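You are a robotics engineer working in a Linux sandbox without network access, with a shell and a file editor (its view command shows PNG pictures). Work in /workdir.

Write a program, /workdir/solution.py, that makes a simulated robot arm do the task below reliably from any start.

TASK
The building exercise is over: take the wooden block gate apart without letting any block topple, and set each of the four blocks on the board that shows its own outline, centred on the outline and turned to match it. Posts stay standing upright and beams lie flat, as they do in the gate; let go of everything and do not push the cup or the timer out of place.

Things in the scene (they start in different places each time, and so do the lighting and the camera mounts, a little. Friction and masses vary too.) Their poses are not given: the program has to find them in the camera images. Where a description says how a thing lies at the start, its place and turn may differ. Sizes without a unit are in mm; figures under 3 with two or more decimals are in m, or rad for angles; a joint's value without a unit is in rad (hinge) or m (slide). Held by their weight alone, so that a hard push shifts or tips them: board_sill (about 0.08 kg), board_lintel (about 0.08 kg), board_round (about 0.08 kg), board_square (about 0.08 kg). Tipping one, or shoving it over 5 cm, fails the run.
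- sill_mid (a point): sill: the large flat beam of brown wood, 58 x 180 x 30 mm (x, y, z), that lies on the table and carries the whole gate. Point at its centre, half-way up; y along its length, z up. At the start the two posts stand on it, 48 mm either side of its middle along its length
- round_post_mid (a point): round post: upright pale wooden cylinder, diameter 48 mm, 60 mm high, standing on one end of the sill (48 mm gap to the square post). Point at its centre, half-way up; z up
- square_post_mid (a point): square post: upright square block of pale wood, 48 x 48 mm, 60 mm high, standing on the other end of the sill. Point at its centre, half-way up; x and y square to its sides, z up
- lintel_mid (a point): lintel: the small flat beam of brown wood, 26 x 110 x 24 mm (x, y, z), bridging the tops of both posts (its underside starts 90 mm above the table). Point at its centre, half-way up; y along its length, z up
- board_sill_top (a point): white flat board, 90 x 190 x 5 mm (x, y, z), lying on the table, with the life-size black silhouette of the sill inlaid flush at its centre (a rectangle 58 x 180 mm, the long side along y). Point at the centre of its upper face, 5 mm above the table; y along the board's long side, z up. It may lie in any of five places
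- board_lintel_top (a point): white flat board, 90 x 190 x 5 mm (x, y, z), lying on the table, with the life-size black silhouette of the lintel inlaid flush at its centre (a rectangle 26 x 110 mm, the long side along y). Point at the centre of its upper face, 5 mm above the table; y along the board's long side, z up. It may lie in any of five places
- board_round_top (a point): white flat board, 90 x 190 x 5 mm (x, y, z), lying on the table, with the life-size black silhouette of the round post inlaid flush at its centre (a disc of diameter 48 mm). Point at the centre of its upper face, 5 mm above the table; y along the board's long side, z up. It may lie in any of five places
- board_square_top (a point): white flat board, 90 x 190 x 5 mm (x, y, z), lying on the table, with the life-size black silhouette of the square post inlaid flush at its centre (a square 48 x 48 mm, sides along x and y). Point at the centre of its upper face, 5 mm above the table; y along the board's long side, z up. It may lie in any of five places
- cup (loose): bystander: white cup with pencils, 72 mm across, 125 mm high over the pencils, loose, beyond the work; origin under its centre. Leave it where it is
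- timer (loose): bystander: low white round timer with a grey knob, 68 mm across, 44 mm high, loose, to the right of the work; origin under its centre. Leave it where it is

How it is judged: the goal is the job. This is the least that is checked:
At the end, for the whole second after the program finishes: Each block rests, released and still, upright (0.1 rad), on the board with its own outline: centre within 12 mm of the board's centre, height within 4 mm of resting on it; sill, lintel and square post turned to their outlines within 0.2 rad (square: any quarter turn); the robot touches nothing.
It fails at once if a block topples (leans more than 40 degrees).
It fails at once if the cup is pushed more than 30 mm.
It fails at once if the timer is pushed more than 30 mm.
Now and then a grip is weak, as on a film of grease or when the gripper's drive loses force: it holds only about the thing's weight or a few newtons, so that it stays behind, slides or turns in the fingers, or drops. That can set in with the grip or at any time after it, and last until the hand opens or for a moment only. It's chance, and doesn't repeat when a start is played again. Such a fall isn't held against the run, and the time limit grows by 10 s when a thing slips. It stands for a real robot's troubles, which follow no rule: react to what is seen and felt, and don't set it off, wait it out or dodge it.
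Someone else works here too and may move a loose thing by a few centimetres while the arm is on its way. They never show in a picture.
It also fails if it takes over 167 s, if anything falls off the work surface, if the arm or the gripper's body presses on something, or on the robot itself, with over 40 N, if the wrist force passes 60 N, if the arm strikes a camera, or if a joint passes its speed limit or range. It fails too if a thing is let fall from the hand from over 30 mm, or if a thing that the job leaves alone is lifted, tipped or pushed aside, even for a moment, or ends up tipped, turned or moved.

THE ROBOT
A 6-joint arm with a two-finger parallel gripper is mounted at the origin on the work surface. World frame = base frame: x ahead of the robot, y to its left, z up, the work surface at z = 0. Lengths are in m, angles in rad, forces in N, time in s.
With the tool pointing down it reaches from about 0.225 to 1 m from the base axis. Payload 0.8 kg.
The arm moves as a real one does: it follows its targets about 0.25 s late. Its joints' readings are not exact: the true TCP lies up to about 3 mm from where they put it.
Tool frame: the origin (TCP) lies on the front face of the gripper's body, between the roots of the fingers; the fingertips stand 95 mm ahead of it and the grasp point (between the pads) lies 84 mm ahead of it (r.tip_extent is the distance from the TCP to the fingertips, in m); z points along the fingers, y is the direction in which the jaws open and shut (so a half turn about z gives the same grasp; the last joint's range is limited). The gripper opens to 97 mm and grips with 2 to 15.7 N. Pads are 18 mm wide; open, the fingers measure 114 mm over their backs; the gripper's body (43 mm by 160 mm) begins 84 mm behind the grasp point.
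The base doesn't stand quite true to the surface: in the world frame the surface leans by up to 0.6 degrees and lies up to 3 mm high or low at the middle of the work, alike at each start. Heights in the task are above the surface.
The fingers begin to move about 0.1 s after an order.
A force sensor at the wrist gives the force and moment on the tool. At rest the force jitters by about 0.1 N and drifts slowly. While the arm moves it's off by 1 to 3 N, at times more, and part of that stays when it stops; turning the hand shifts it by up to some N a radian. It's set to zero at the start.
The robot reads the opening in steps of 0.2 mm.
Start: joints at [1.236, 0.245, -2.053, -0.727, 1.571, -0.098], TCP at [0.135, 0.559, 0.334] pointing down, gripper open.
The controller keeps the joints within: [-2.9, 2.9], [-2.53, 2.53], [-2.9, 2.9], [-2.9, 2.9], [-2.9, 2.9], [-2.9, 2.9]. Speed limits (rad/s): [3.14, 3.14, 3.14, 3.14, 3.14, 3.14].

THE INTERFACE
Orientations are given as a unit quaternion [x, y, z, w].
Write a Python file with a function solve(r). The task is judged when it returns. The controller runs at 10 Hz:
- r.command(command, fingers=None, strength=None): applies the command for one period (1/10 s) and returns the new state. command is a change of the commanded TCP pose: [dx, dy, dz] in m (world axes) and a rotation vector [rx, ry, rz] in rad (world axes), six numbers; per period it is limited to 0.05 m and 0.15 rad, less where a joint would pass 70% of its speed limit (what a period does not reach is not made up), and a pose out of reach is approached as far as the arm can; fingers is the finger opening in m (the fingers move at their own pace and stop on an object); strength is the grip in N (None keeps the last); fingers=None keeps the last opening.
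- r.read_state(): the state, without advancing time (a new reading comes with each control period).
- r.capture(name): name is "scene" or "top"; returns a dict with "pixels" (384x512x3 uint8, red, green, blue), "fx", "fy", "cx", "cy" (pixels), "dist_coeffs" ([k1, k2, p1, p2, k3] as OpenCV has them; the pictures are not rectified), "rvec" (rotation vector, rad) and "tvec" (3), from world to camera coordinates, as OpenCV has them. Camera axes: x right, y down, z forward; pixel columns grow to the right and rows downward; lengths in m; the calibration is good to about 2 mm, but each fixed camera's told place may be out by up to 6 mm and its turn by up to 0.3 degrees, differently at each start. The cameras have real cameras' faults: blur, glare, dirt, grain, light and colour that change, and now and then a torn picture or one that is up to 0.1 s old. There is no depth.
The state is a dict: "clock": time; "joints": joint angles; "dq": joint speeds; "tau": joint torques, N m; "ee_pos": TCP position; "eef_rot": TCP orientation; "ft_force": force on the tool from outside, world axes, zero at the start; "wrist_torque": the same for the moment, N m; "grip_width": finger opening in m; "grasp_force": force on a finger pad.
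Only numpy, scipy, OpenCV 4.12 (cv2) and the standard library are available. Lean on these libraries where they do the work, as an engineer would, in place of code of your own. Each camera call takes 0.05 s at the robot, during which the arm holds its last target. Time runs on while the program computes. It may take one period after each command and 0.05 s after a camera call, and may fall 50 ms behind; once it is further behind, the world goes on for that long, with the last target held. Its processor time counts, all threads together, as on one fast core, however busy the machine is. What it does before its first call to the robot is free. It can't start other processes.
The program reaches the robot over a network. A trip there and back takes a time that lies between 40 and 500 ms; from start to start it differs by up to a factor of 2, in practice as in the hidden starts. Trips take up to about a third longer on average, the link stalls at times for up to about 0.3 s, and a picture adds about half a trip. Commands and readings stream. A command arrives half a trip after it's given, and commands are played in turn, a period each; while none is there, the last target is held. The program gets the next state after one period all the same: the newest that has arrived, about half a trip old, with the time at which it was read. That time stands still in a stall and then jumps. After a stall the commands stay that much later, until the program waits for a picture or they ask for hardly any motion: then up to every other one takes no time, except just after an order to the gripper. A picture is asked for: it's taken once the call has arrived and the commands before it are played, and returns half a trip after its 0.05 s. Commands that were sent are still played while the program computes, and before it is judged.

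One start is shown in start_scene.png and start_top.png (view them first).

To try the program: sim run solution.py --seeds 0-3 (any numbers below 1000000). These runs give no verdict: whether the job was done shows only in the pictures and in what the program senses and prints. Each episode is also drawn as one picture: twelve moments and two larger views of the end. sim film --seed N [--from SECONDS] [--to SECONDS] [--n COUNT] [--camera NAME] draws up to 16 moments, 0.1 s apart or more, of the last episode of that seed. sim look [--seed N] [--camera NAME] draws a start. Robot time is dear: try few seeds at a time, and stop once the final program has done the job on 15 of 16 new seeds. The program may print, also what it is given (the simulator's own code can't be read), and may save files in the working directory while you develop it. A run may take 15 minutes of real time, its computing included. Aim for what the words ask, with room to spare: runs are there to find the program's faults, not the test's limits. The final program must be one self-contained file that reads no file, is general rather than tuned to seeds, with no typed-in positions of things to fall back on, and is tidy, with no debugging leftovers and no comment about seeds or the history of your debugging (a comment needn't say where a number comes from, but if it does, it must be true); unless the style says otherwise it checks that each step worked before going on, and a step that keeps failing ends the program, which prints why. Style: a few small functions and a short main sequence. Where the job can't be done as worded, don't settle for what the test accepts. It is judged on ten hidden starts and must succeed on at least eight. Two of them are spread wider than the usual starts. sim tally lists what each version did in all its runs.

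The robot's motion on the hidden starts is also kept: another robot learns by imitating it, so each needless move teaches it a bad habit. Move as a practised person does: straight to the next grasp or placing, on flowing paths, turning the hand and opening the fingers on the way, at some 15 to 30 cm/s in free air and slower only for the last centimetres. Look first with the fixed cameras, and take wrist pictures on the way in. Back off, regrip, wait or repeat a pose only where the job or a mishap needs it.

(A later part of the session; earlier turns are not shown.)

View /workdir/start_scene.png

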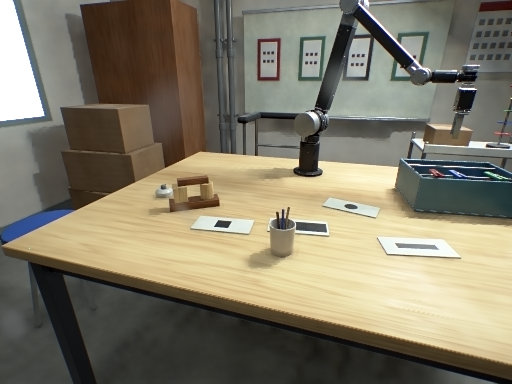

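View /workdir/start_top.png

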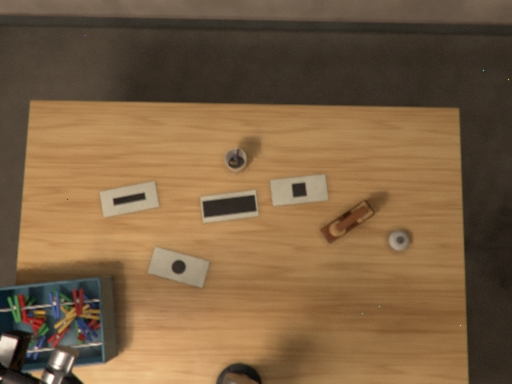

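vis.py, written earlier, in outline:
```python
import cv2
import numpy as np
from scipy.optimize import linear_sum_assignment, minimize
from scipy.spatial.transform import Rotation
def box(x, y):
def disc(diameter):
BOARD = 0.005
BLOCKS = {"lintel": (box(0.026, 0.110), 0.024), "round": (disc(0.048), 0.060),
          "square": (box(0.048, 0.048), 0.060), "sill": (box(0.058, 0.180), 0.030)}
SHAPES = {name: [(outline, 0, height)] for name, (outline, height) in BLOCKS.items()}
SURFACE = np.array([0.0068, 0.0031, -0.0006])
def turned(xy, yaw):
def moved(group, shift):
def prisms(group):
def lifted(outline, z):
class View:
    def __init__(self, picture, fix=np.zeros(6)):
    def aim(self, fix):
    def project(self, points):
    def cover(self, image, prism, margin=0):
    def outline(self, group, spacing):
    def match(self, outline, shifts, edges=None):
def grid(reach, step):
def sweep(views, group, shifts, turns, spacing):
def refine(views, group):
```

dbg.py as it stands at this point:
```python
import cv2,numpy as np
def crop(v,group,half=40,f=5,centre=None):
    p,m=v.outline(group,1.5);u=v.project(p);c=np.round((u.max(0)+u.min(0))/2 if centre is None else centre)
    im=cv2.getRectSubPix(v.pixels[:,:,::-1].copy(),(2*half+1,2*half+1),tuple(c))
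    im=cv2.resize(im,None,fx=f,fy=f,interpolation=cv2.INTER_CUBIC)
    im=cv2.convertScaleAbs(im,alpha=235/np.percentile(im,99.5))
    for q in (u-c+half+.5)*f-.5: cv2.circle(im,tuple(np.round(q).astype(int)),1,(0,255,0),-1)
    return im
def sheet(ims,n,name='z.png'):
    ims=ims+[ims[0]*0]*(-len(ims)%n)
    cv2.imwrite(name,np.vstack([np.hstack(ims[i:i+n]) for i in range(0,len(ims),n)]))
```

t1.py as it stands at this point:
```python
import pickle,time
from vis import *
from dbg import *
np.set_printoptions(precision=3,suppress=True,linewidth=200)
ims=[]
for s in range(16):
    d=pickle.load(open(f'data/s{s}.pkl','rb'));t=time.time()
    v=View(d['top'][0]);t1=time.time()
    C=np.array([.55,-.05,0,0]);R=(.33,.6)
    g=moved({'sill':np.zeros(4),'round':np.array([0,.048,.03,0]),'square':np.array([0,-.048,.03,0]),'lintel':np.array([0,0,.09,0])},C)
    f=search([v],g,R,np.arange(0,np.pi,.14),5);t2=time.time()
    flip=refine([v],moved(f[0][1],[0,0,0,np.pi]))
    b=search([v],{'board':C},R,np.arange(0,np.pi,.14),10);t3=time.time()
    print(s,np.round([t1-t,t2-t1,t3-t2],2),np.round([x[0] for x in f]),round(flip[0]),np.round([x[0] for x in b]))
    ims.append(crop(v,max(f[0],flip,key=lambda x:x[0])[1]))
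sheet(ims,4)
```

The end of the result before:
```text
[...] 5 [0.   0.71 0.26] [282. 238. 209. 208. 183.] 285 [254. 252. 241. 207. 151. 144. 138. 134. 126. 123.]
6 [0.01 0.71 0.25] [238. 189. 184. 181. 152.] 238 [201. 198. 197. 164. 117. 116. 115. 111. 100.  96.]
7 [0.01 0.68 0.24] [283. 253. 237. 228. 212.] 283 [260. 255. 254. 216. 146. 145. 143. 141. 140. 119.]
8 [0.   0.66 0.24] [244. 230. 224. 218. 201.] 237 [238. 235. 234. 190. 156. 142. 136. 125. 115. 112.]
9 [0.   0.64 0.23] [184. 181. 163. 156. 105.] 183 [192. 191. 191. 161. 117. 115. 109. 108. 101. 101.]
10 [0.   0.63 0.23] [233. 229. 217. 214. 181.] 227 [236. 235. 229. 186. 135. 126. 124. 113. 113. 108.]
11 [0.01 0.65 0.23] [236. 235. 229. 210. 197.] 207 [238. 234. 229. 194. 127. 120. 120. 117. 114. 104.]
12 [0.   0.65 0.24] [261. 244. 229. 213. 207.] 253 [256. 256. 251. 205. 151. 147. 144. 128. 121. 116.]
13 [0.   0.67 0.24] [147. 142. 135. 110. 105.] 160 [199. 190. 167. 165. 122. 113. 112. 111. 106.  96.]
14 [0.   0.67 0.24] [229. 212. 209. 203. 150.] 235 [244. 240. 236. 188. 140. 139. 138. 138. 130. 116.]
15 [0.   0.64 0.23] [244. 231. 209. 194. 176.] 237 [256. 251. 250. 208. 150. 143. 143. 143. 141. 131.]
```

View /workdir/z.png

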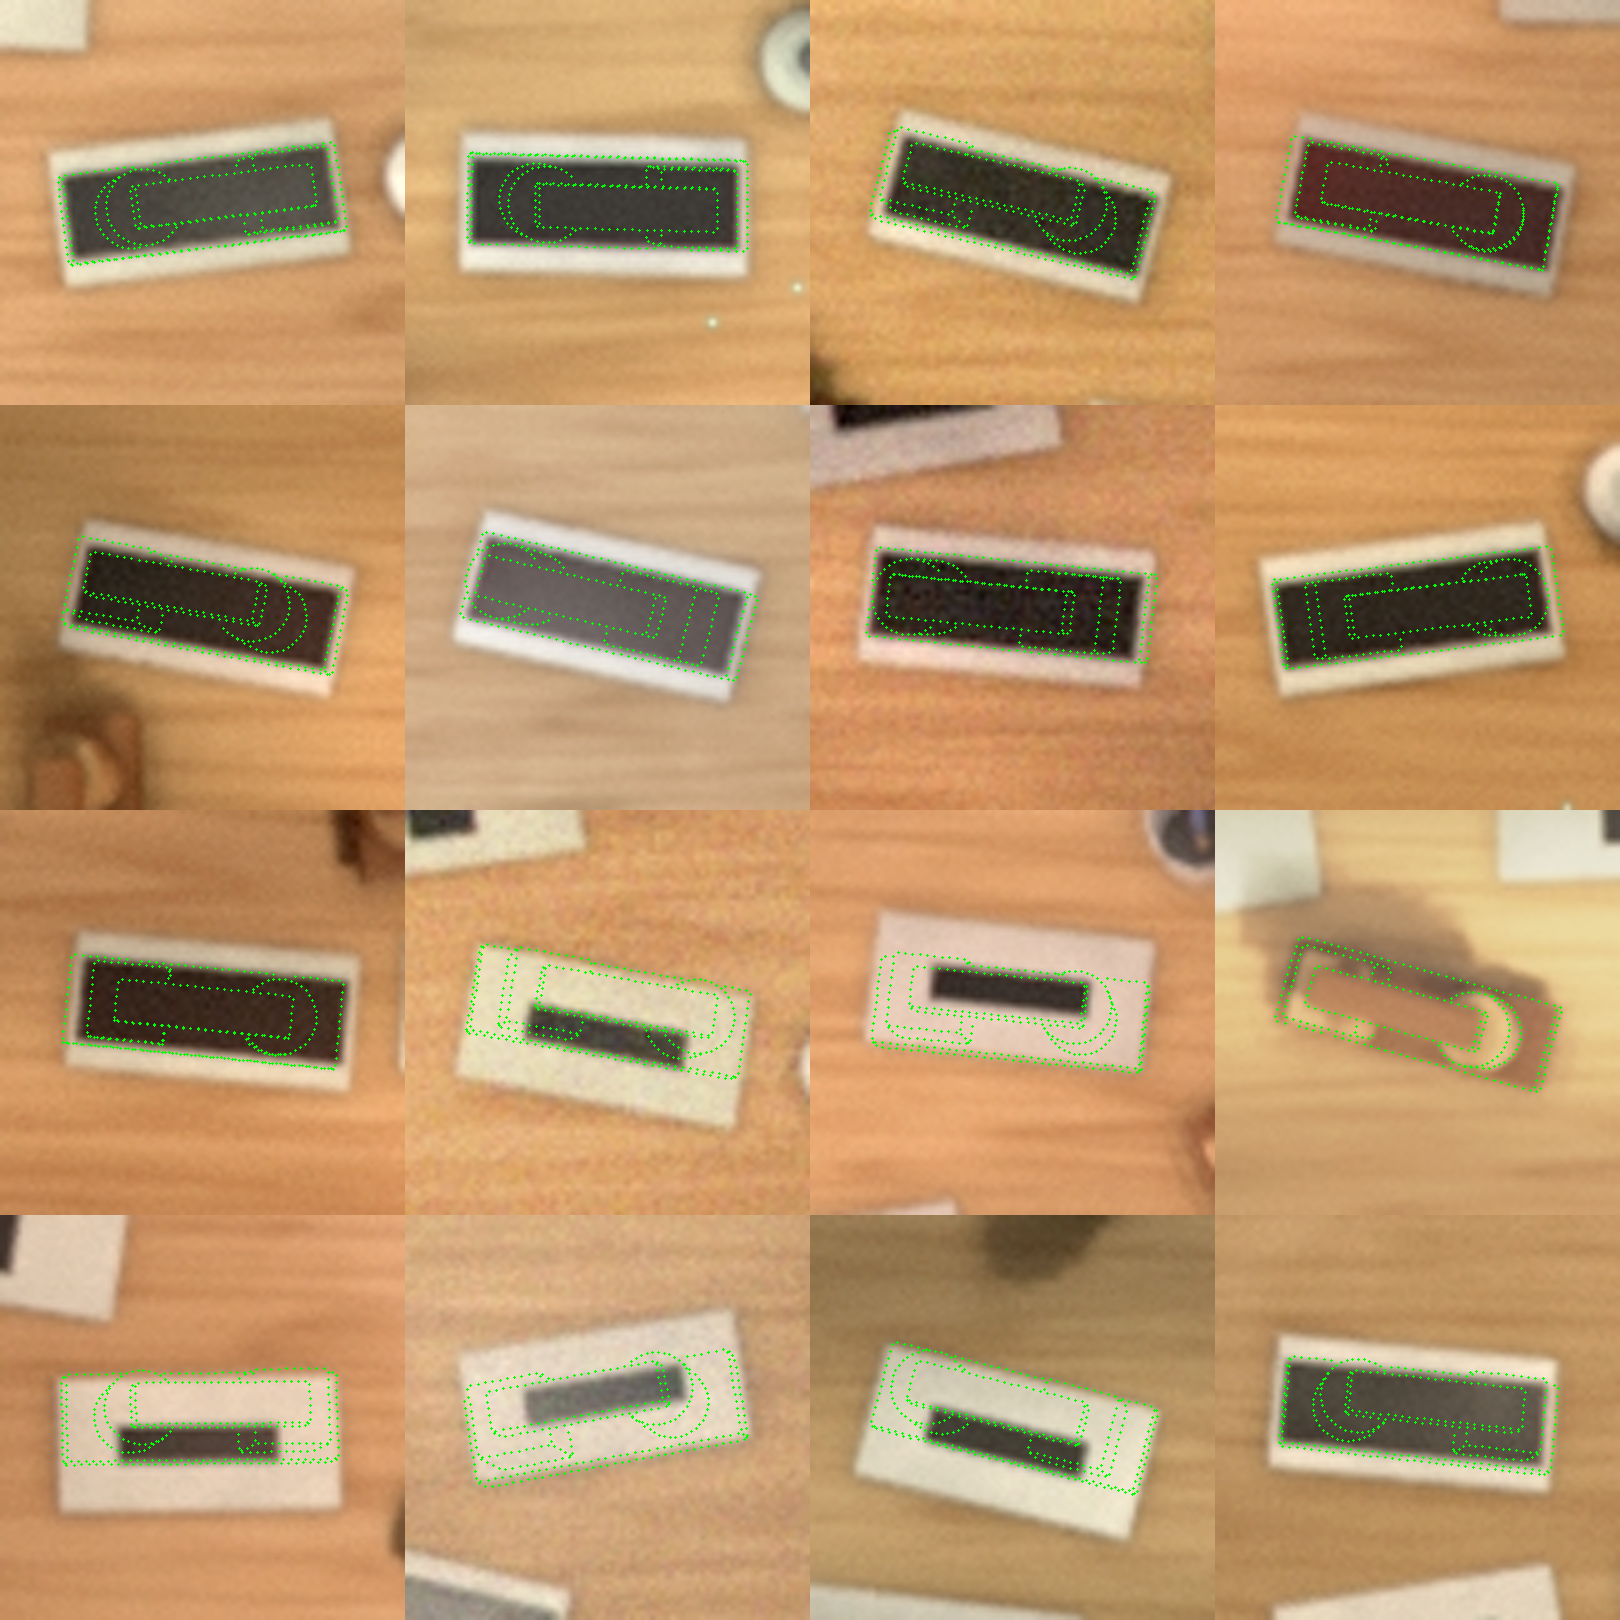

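```bash
cd /workdir; cat >> vis.py <<'E'


def register(view, things):
    outlines = [view.outline({n: p}, 2) for n, p in things.items()]
    outline = tuple(np.concatenate(part) for part in zip(*outlines))
    spread = np.array([0.006] * 3 + [0.005] * 3)
    def cost(x):
        view.aim(x * spread)
        return x @ x - view.match(outline, np.zeros((1, 3)))[0]
    start = min((np.r_[0, 0, 0, g] for g in grid(5, 0.5)), key=cost)
    res = minimize(cost, start, method="BFGS", options={"eps": 0.02, "maxiter": 25})
    view.aim(res.x * spread)
    return res.x, -res.fun, res.nfev
E
cat > t1.py <<'E'
import pickle,time
from vis import *
from dbg import *
np.set_printoptions(precision=3,suppress=True,linewidth=200)
ims=[];ims2=[];ims3=[]
for s in range(16):
    d=pickle.load(open(f'data/s{s}.pkl','rb'));t=time.time()
    v=View(d['top'][0]);sc=View(d['scene'][0])
    C=np.array([.55,-.05,0,0]);R=(.33,.6)
    b=search([v],{'board':C},R,np.arange(0,np.pi,.14),5)[:4]
    S=np.array([[v.match(v.outline({'board_'+n:x[1]['board']},2),np.zeros((1,3)))[0] for x in b] for n in BLOCKS])
    W={}
    for n,j in zip(BLOCKS,linear_sum_assignment(-S)[1]): W.update(refine([v],{'board_'+n:b[j][1]['board']})[1])
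    t1=time.time()
    reg=register(sc,W);t2=time.time()
    for p in prisms(W): v.cover(v.edges,p,2)
    cu=search([v,sc],{'cup':C+[.1,0,0,0]},R,[0],4);ti=search([v,sc],{'timer':C},R,[0],4)
    W.update(cu[0][1]);W.update(ti[0][1]);t3=time.time()
    g=moved({'sill':np.zeros(4),'round':np.array([0,.048,.03,0]),'square':np.array([0,-.048,.03,0]),'lintel':np.array([0,0,.09,0])},C)
    f=search([v,sc],g,R,np.arange(0,np.pi,.14),3);t4=time.time()
    flip=refine([v,sc],moved(f[0][1],[0,0,0,np.pi]))
    G=max(f[0],flip,key=lambda x:x[0])[1];W.update(G)
    print(s,np.round([t1-t,t2-t1,t3-t2,t4-t3],2),np.round([x[0] for x in f]),round(flip[0]),np.round([x[0] for x in cu]),np.round([x[0] for x in ti]),reg)
    print('    ',G['sill'],(refine([v],G)[1]['sill']-G['sill'])*1e3,W['cup'][:2],W['timer'][:2],sorted((round(float(np.linalg.norm(W['cup'][:2]-p[:2])),3),n) for n,p in W.items())[1])
    ims.append(crop(v,G));ims2.append(crop(sc,G))
    ims3+=[crop(x,{n:W[n]},28,4) for n in('cup','timer') for x in (v,sc)]
sheet(ims,4);sheet(ims2,4,'z2.png');sheet(ims3,8,'z3.png')
E
OMP_NUM_THREADS=1 python3 t1.py
```

View /workdir/z.png

View /workdir/z2.png

View /workdir/z3.png

```text
0 [0.28 0.06 0.12 1.4 ] [363. 204. 197.] 407 [124. 108.  76.  54.] [171.  80.  70.  53.] (array([ 0.211, -0.038, -0.123,  1.532, -0.145, -1.186]), np.float64(703.82411463887), 469)
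     [0.556 0.235 0.    4.786] [ 0.   1.2  0.  14. ] [0.741 0.038] [ 0.493 -0.517] (0.243, 'round')
1 [0.26 0.06 0.1  1.41] [361. 276. 273.] 410 [166. 102.  62.  61.] [162.  98.  73.  67.] (array([-0.405,  0.085, -0.204, -1.42 , -2.707,  0.052]), np.float64(947.3665523667618), 505)
     [ 0.594 -0.046  0.     5.138] [ 0.   0.7  0.  10. ] [ 0.778 -0.041] [ 0.39  -0.457] (0.141, 'round')
2 [0.26 0.05 0.11 1.42] [447. 248. 209.] 512 [129.  82.  64.  51.] [152.  72.  68.  66.] (array([ 0.876,  0.103,  0.26 , -0.483,  0.668, -0.989]), np.float64(1009.913410862392), 382)
     [0.526 0.347 0.    5.358] [ 0.7  2.5  0.  46. ] [ 0.73  -0.019] [ 0.464 -0.453] (0.179, 'board_round')
3 [0.26 0.07 0.11 1.41] [522. 286. 172.] 495 [121.  71.  66.  64.] [112.  78.  74.  73.] (array([ 0.631, -0.166, -0.107, -1.107,  0.799,  0.41 ]), np.float64(840.308688550556), 664)
     [ 0.518 -0.332  0.     0.41 ] [ 0.   1.2  0.  10. ] [ 0.77  -0.042] [ 0.45 -0.46] (0.185, 'board_lintel')
4 [0.27 0.06 0.11 1.44] [401. 258. 256.] 481 [180.  92.  81.  69.] [156. 105.  76.  68.] (array([-0.387, -0.081, -0.291,  0.315,  0.043, -0.258]), np.float64(830.9587656126379), 484)
     [0.43  0.331 0.    4.79 ] [  0.5   1.2   0.  -10. ] [0.766 0.026] [ 0.468 -0.459] (0.11, 'board_round')
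5 [0.27 0.05 0.11 1.41] [504. 306. 276.] 534 [126.  90.  68.  67.] [154.  89.  65.  58.] (array([ 0.015,  0.003, -0.058,  0.029, -0.504, -0.022]), np.float64(807.1533372221428), 357)
     [ 0.59  -0.156  0.     3.512] [  0.    1.2   0.  -10. ] [ 0.684 -0.009] [ 0.532 -0.513] (0.151, 'square')
6 [0.26 0.08 0.11 1.41] [516. 251. 153.] 378 [156.  78.  69.  58.] [136.  77.  60.  57.] (array([-0.044, -0.078, -0.007, -0.613,  0.552,  0.069]), np.float64(769.0774482778661), 761)
     [ 0.648 -0.202  0.     3.044] [-0.5  1.2  0.   0. ] [0.787 0.091] [ 0.463 -0.509] (0.28, 'square')
7 [0.27 0.07 0.11 1.41] [414. 286. 277.] 482 [179.  94.  82.  64.] [180.  92.  89.  53.] (array([ 0.033,  0.005, -0.121,  0.042,  1.02 ,  0.034]), np.float64(1030.7054478486634), 699)
     [ 0.56  -0.091  0.     5.242] [0.5 0.  0.  0. ] [0.758 0.014] [ 0.47  -0.493] (0.175, 'round')
8 [0.26 0.05 0.1  1.36] [381. 242. 242.] 330 [156.  83.  79.  72.] [145.  81.  65.  63.] (array([-1.284, -0.126, -0.82 , -1.063,  0.331,  1.202]), np.float64(730.9244935386567), 432)
     [ 0.625 -0.209  0.     1.76 ] [ 0.7 -3.   0.   0. ] [ 0.777 -0.018] [ 0.387 -0.498] (0.209, 'square')
9 [0.26 0.06 0.1  1.25] [233. 208. 139.] 302 [120.  81.  80.  54.] [136.  71.  56.  51.] (array([ 0.819,  1.419, -0.627, -0.942,  1.728, -1.212]), np.float64(1004.2250270171747), 626)
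     [0.482 0.059 0.    4.496] [ -1.2   1.7   0.  -10. ] [ 0.731 -0.036] [ 0.454 -0.49 ] (0.203, 'board_square')
10 [0.25 0.05 0.1  1.38] [387. 335. 317.] 343 [143.  96.  61.  60.] [169.  92.  57.  52.] (array([ 0.007, -0.007, -0.006, -0.527,  0.505,  0.003]), np.float64(1149.8664727430328), 351)
     [ 0.48  -0.129  0.     2.02 ] [ 0.   0.7  0.  14. ] [ 0.748 -0.067] [ 0.497 -0.482] (0.167, 'board_lintel')
11 [0.25 0.05 0.1  1.37] [564. 253. 214.] 476 [186.  97.  94.  70.] [166. 103.  84.  73.] (array([-0.144, -0.084, -0.157, -0.68 , -0.977,  0.436]), np.float64(918.5323157533328), 425)
     [0.443 0.166 0.    2.88 ] [  0.5  -0.7   0.  -10. ] [ 0.741 -0.004] [ 0.461 -0.485] (0.161, 'board_square')
12 [0.26 0.05 0.1  1.36] [437. 266. 184.] 380 [164.  96.  83.  70.] [166.  90.  64.  54.] (array([ 0.113,  0.025,  0.064, -0.949, -0.927,  0.311]), np.float64(1203.228435993622), 443)
     [0.512 0.096 0.    1.526] [  0.   -1.2   0.  -24. ] [0.794 0.019] [ 0.49  -0.519] (0.159, 'board_sill')
13 [0.25 0.06 0.1  1.36] [389. 251. 229.] 345 [103.  65.  59.  58.] [113.  71.  63.  53.] (array([ 0.2  , -0.026,  0.036,  0.404, -0.404, -0.   ]), np.float64(973.472525013326), 627)
     [ 0.594 -0.321  0.     3.104] [  1.2  -3.5   0.  -10. ] [0.726 0.059] [ 0.514 -0.454] (0.18, 'board_square')
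14 [0.25 0.05 0.1  1.36] [254. 218. 170.] 292 [125.  75.  60.  59.] [140.  67.  66.  54.] (array([-0.195,  0.441,  0.04 , -0.623, -0.229, -0.635]), np.float64(902.2419340452864), 438)
     [ 0.485 -0.183  0.     4.858] [  0.   0.   0. -34.] [0.754 0.066] [ 0.491 -0.504] (0.195, 'board_lintel')
15 [0.26 0.04 0.11 1.33] [359. 239. 190.] 403 [143.  90.  68.  50.] [161.  91.  66.  60.] (array([ 0.097,  0.188, -0.072, -0.988, -0.6  , -0.053]), np.float64(1009.9787808683473), 298)
     [ 0.556 -0.021  0.     5.062] [ 0.5 -0.7  0.  24. ] [ 0.712 -0.043] [ 0.442 -0.476] (0.117, 'round')
```

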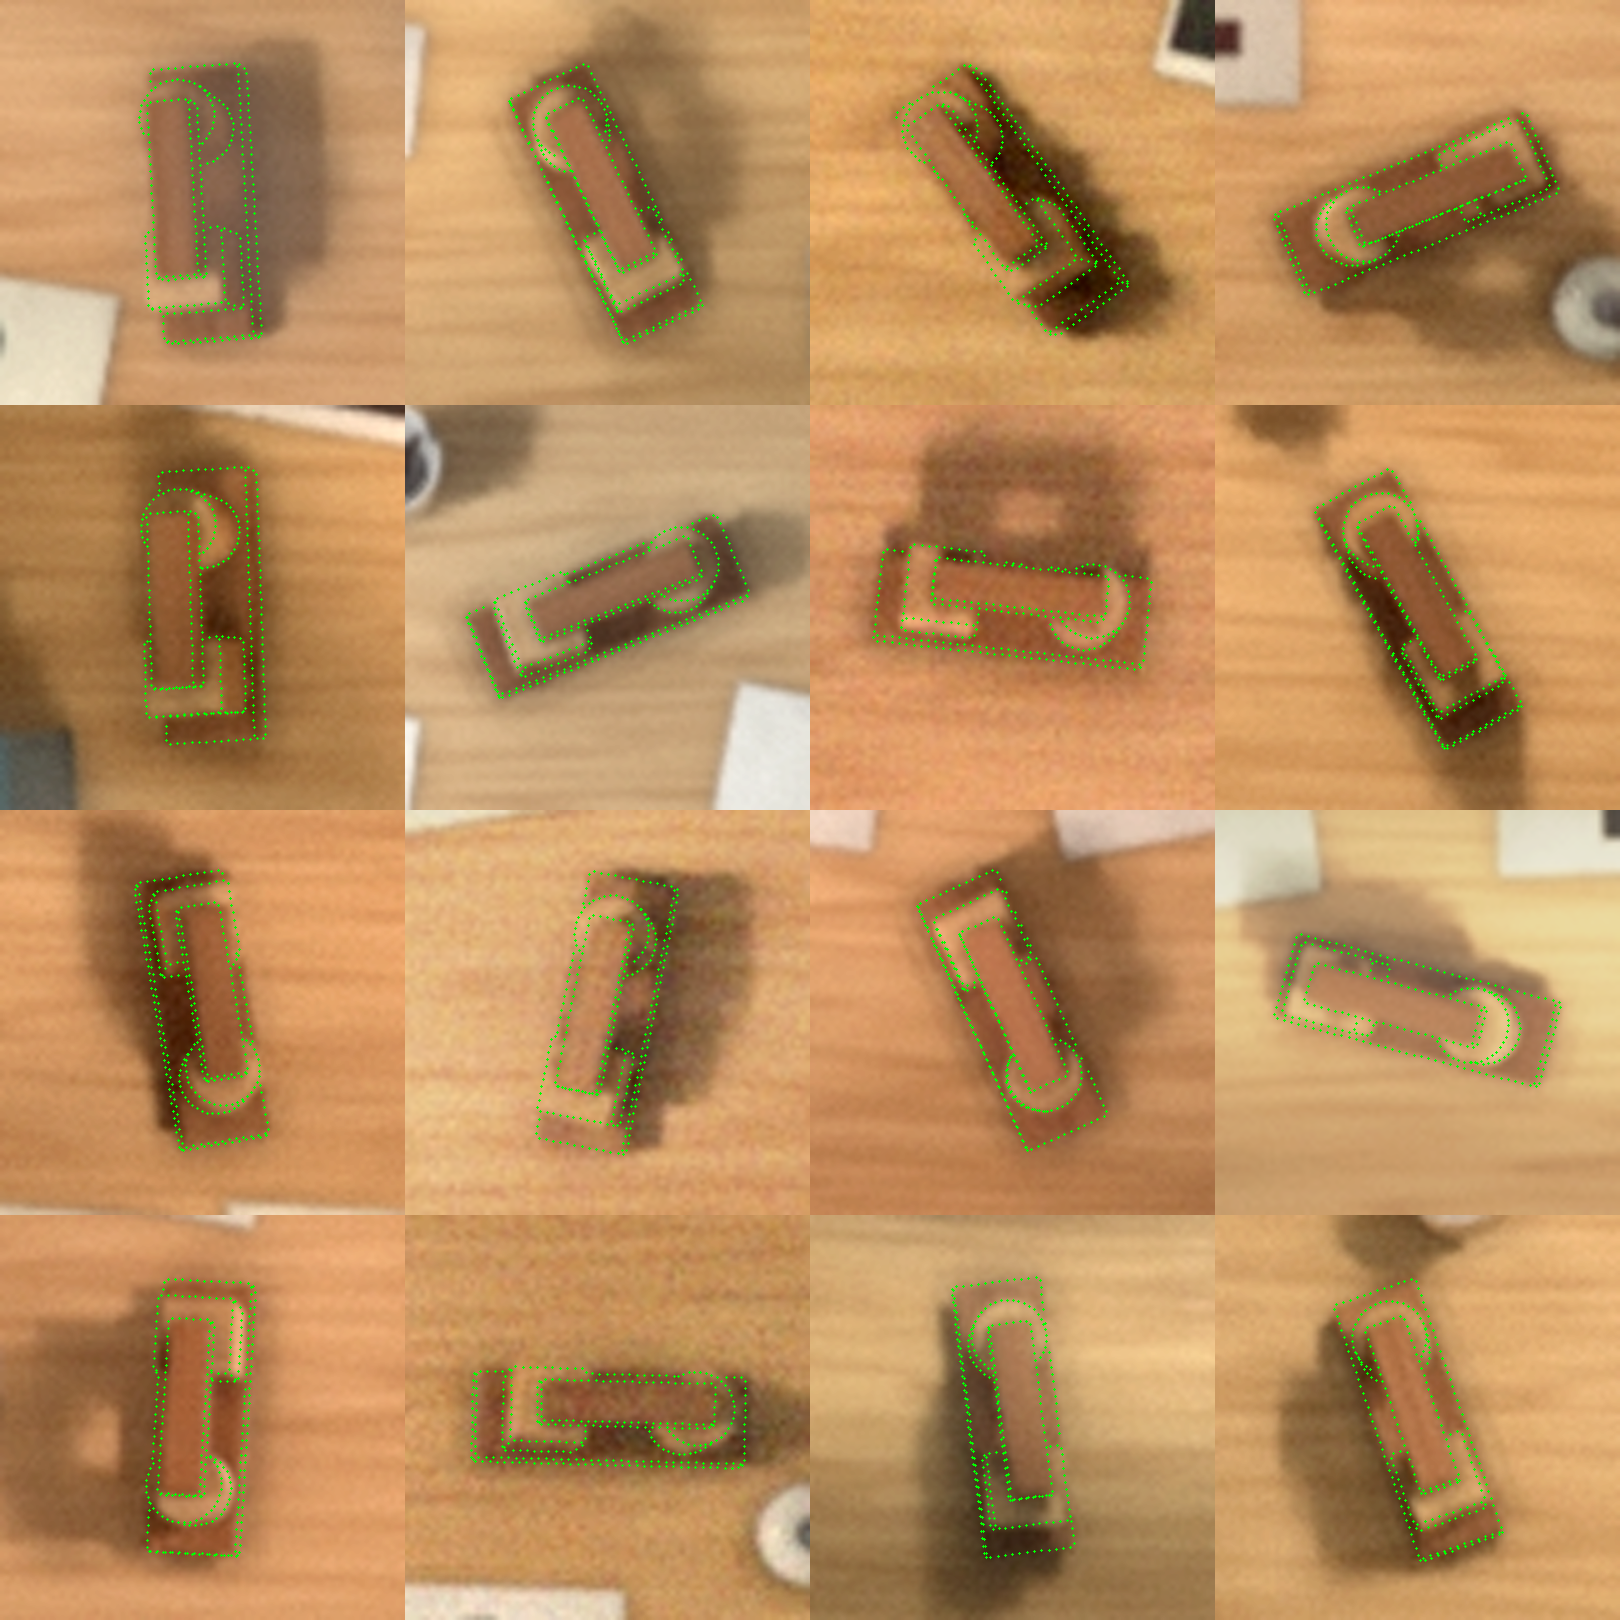

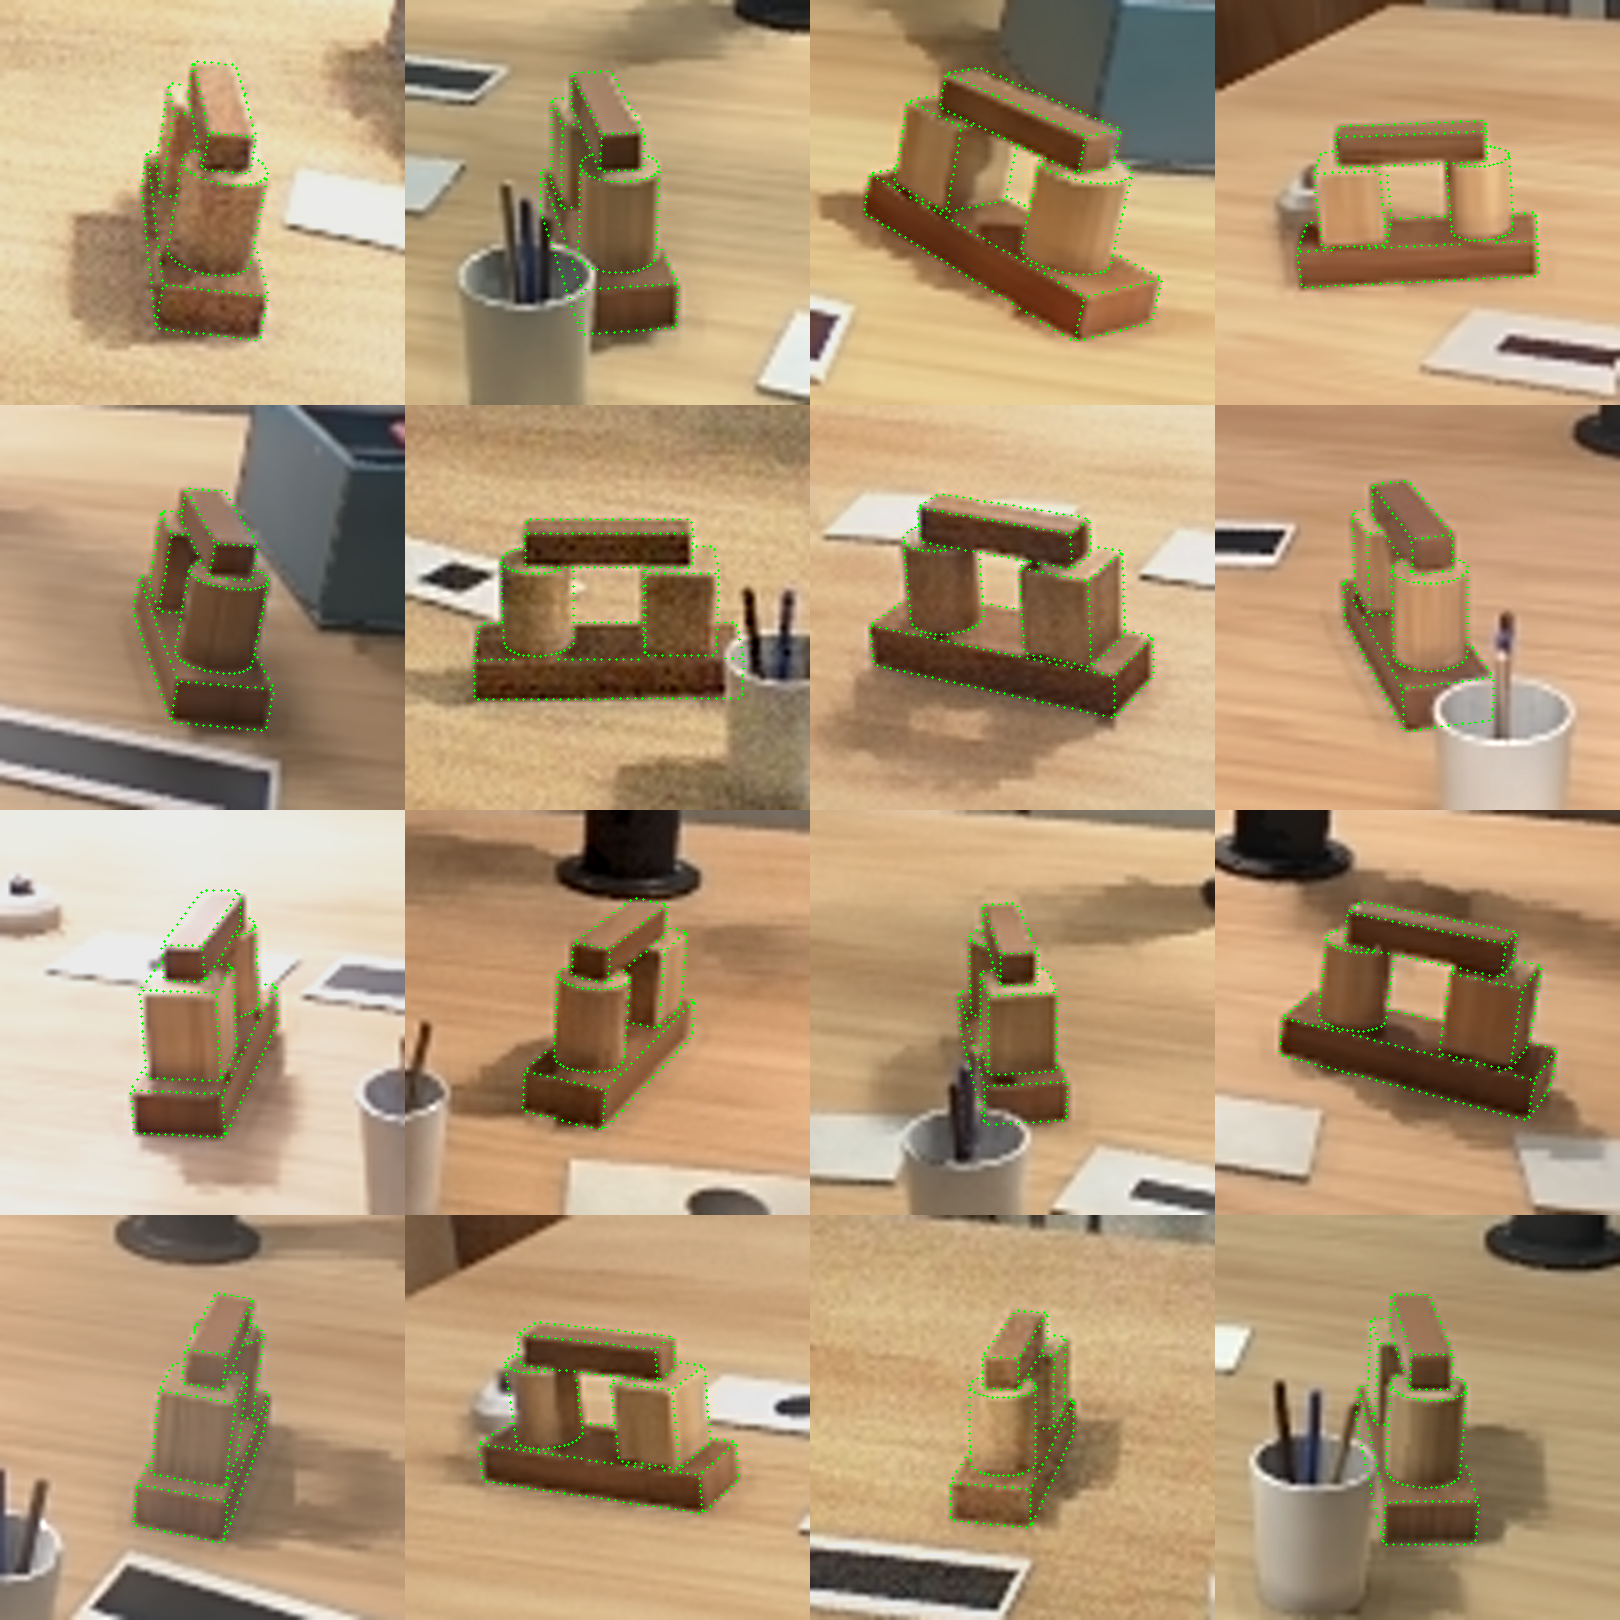

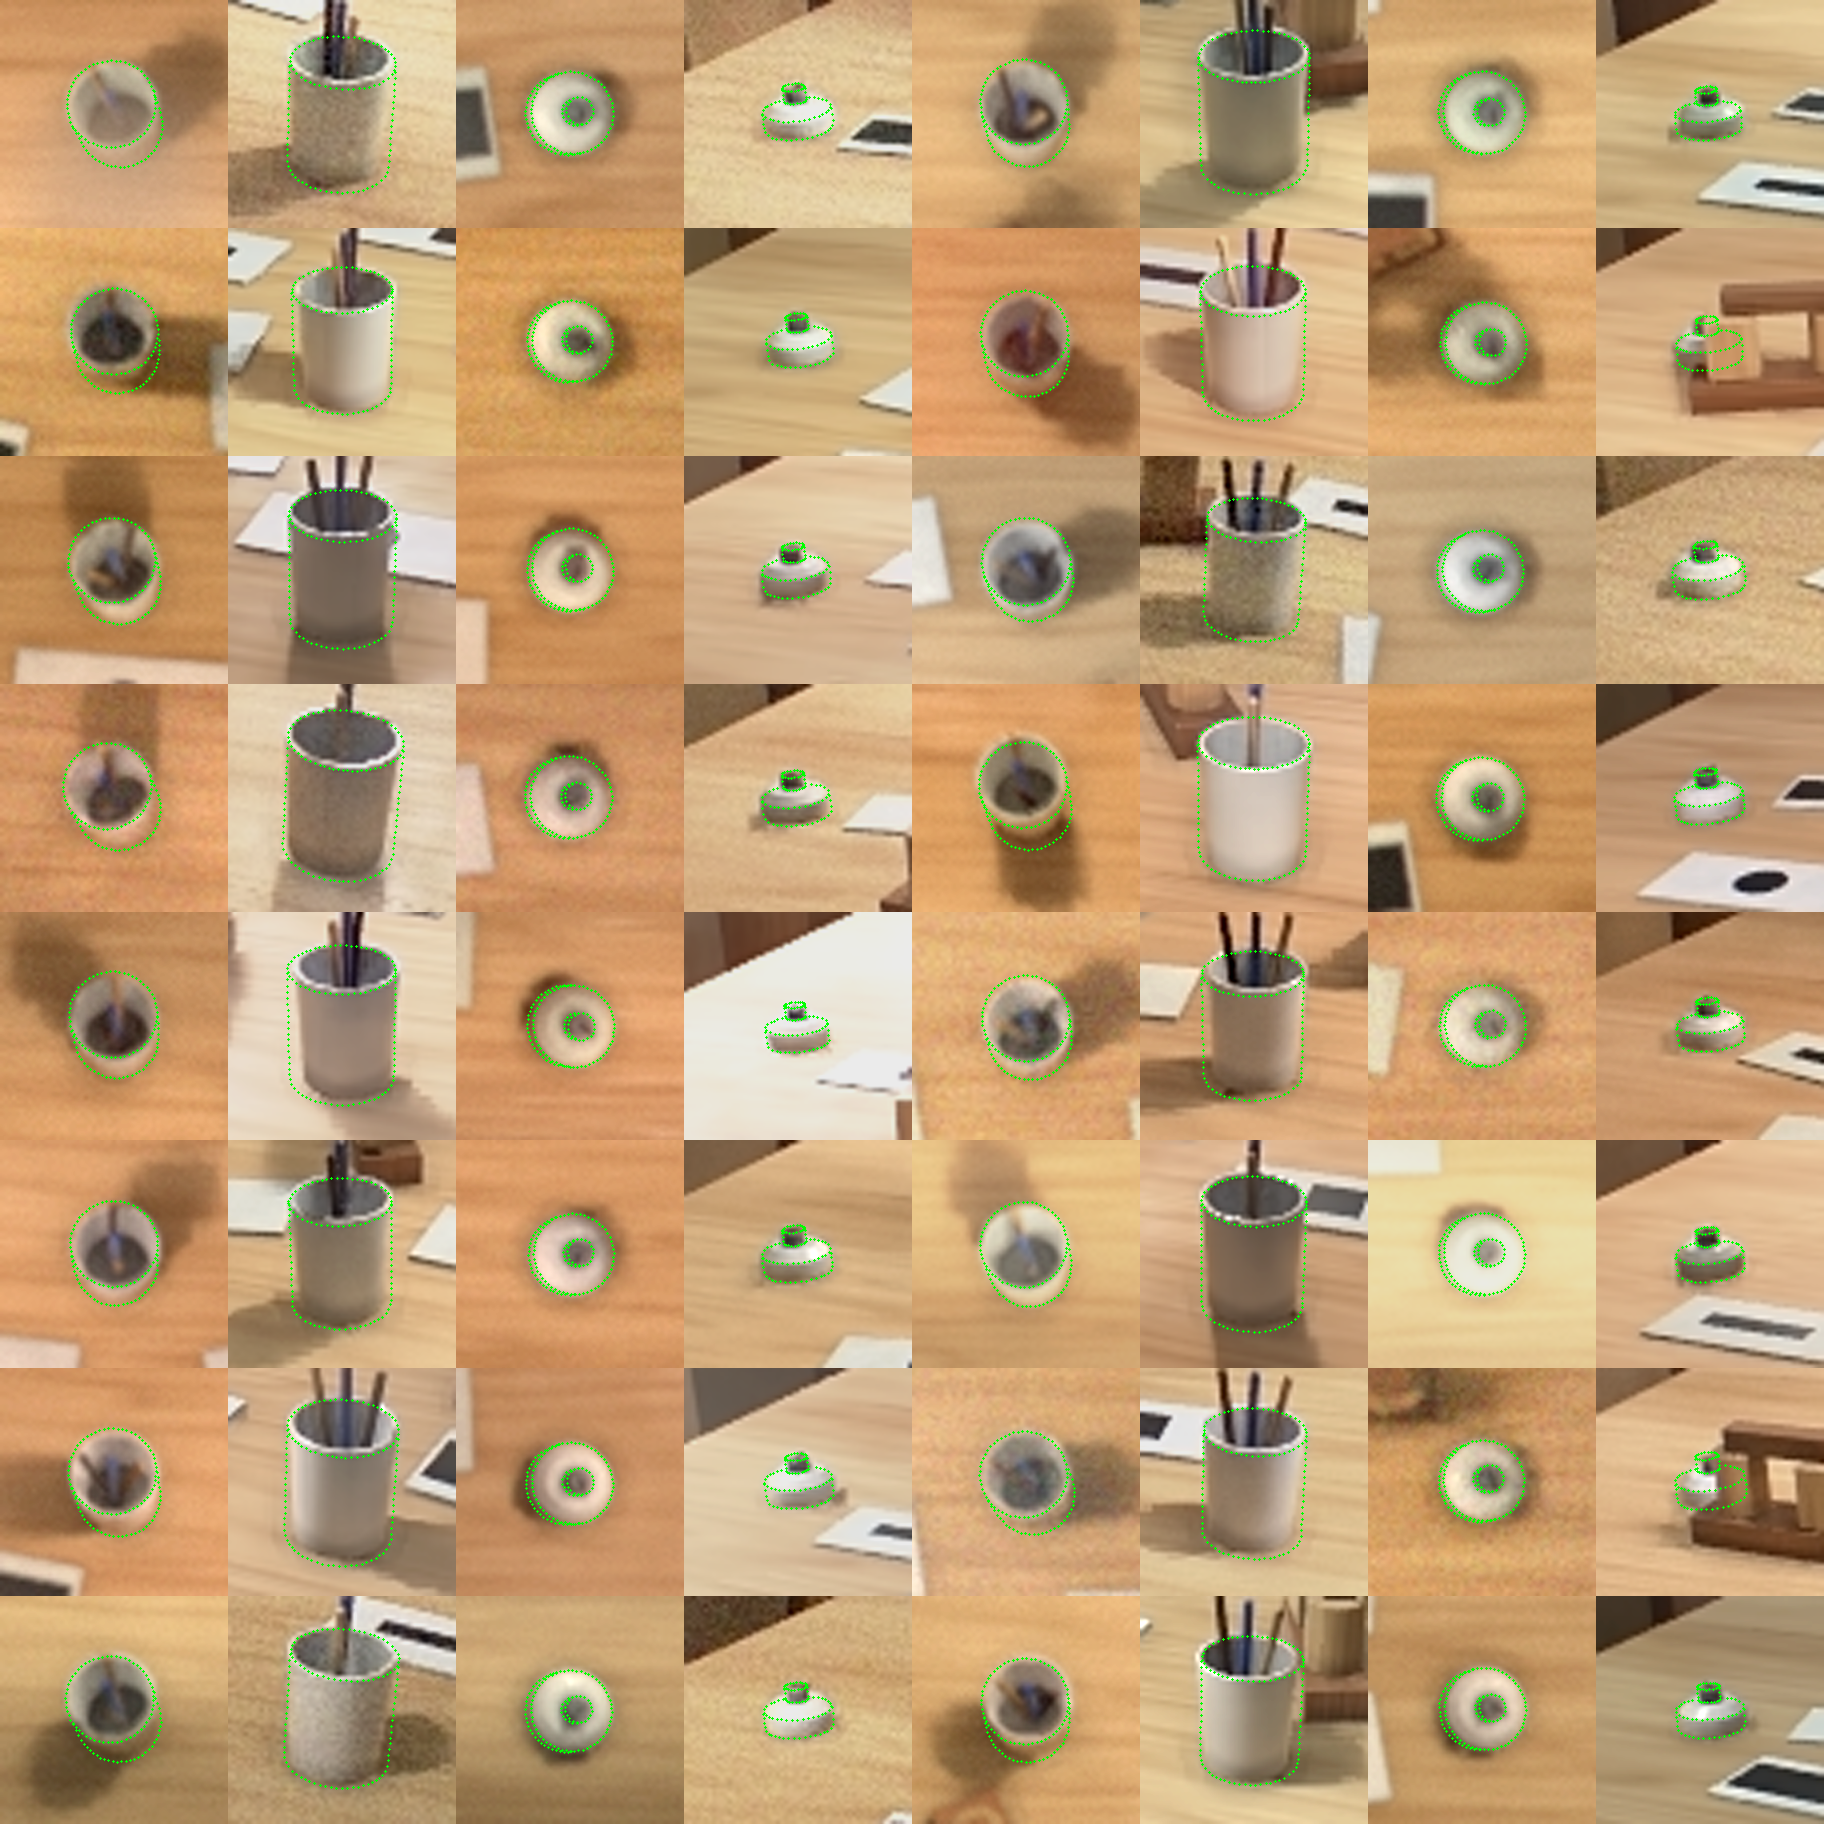

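```bash
cd /workdir; cat > t2.py <<'E'
import pickle,time
from vis import *
from dbg import *
np.set_printoptions(precision=1,suppress=True,linewidth=200)
log,pics=pickle.load(open('data/exp1.pkl','rb'))
def hp(s):
    R=Rotation.from_quat(s['eef_rot']).as_matrix();p=s['ee_pos']
    return np.r_[p[:2],p[2]-SURFACE@[*p[:2],1],np.arctan2(R[1,0],R[0,0])]
V=[(View(p['top']),View(p['scene']),hp(p['s'])) for p in pics[1:]]
g=grid(.015,.001)
for w,l,lo,h in [(.043,.16,0,x) for x in(.06,.065,.07,.075,.08)]+[(.04,.16,0,.07),(.046,.16,0,.07),(.043,.156,0,.07),(.043,.164,0,.07)]:
    SHAPES['hand']=[(box(w,l),lo,h)]
    print(w,l,h,sum(sweep([t],{'hand':p},g,[0],2)[0].max() for t,s,p in V),sum(sweep([s],{'hand':p},g[:,[2,0,1]],[0],2)[0].max() for t,s,p in V))
SHAPES['hand']=[(box(.043,.16),0,.07)]
ims=[]
for t,s,p in V:
    a,sh=sweep([t],{'hand':p},grid(.018,.0005),[0],2);b,sh2=sweep([s],{'hand':p},g[:,[2,0,1]],[0],2)
    print(p*1e3,sh[a.argmax()]*1e3,a.max(),a.max()/abs(t.outline({'hand':p},2)[1]).sum(),sh2[b.argmax()]*1e3,b.max())
    ims+=[crop(t,{'hand':p+sh[a.argmax()]},50,3),crop(s,{'hand':p+sh2[b.argmax()]},50,3)]
sheet(ims,6)
# kinematics
from scipy.optimize import least_squares
Q=np.array([s['joints'] for c,s in log]);X=np.array([s['ee_pos'] for c,s in log])
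rad=X[:,0]*np.cos(Q[:,0])+X[:,1]*np.sin(Q[:,0]);lat=-X[:,0]*np.sin(Q[:,0])+X[:,1]*np.cos(Q[:,0])
np.set_printoptions(precision=4)
print(lat.mean(),lat.std(),Q[::60])
a=Q[:,1];b=Q[:,1]-Q[:,2]
A=np.c_[np.sin(a),np.cos(a),np.sin(b),np.cos(b),a*0+1]
print(np.linalg.lstsq(A,np.c_[rad,X[:,2]],rcond=None)[:2])
E
OMP_NUM_THREADS=1 python3 t2.py
```

View /workdir/z.png

```text
0.043 0.16 0.06 1223.3651 839.41113
0.043 0.16 0.065 1224.4215 914.8137
0.043 0.16 0.07 1204.4714 1043.0907
0.043 0.16 0.075 1166.0415 922.6883
0.043 0.16 0.08 1109.5857 886.95447
0.04 0.16 0.07 1219.5591 1073.2332
0.046 0.16 0.07 1097.2042 985.7315
0.043 0.156 0.07 1209.9993 1094.085
0.043 0.164 0.07 1156.6373 987.37537
[500.1 350.3 256.9 800. ] [6. 6. 0. 0.] 168.33176 0.796893227413059 [-0. -1. 13.  0.] 122.53943
[ 550.1  100.3  257.3 1570. ] [5.5 5.5 0.  0. ] 147.94778 0.7647206762099475 [ 0.  0. 13.  0.] 79.00821
[ 650.1 -149.7  257.4    0. ] [5.5 4.5 0.  0. ] 147.72116 0.793341551044585 [ 0.  1. 10.  0.] 139.604
[  450.1  -449.7   259.7 -1570.1] [5. 2. 0. 0.] 159.00479 0.8190985392456069 [0. 1. 8. 0.] 82.02138
[ 400.1 -199.7  259.3 -700. ] [4.  1.5 0.  0. ] 131.44354 0.7973658917389669 [ 0.  3. 10.  0.] 83.947525
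[ 300.1 -399.8  115.6 -699.7] [4.  0.5 0.  0. ] 144.91388 0.8409129445700361 [ 0.  2. 11.  0.] 68.73425
[ 750.4 -449.3  112.8 -699.4] [6.5 1.  0.  0. ] 148.17578 0.8567781958448003 [ 0.  4. 11.  0.] 111.86314
[300.1   0.3 114.4  -0.2] [8.5 3.5 0.  0. ] 26.433908 0.1714428373775124 [ 0.  1. 15.  0.] 102.79389
[750.  400.4 110.1 300.1] [7. 7. 0. 0.] 133.75641 0.7112132174643283 [ 0.  0. 15.  0.] 252.57883
0.05648156108572981 4.599371782695836e-06 [[ 1.2356  0.2458 -2.0532 -0.7262  1.5708 -0.0984]
 [-0.1468  0.4057 -2.0548 -0.8941  1.5708 -0.8836]
 [-0.5896  0.1792 -2.4271 -1.0355  1.5708  0.1104]
 [-1.0401  0.6982 -2.3608 -1.4883  1.5708 -0.34  ]
 [-0.604   1.0259 -1.2716 -0.7264  1.5708  0.0954]
 [-0.3624  0.0857 -2.5433 -1.0593  1.5708 -0.2233]
 [-0.1885  0.8952 -2.8583 -2.171   1.5708 -0.1897]
 [ 0.4239  0.9928 -1.3613 -0.7828  1.5708  0.1238]]
(array([[ 0.4898, -0.001 ],
       [-0.0004,  0.49  ],
       [ 0.4089, -0.0001],
       [ 0.0006,  0.4097],
       [ 0.1489,  0.1315]]), array([0.0001, 0.0001]))
```

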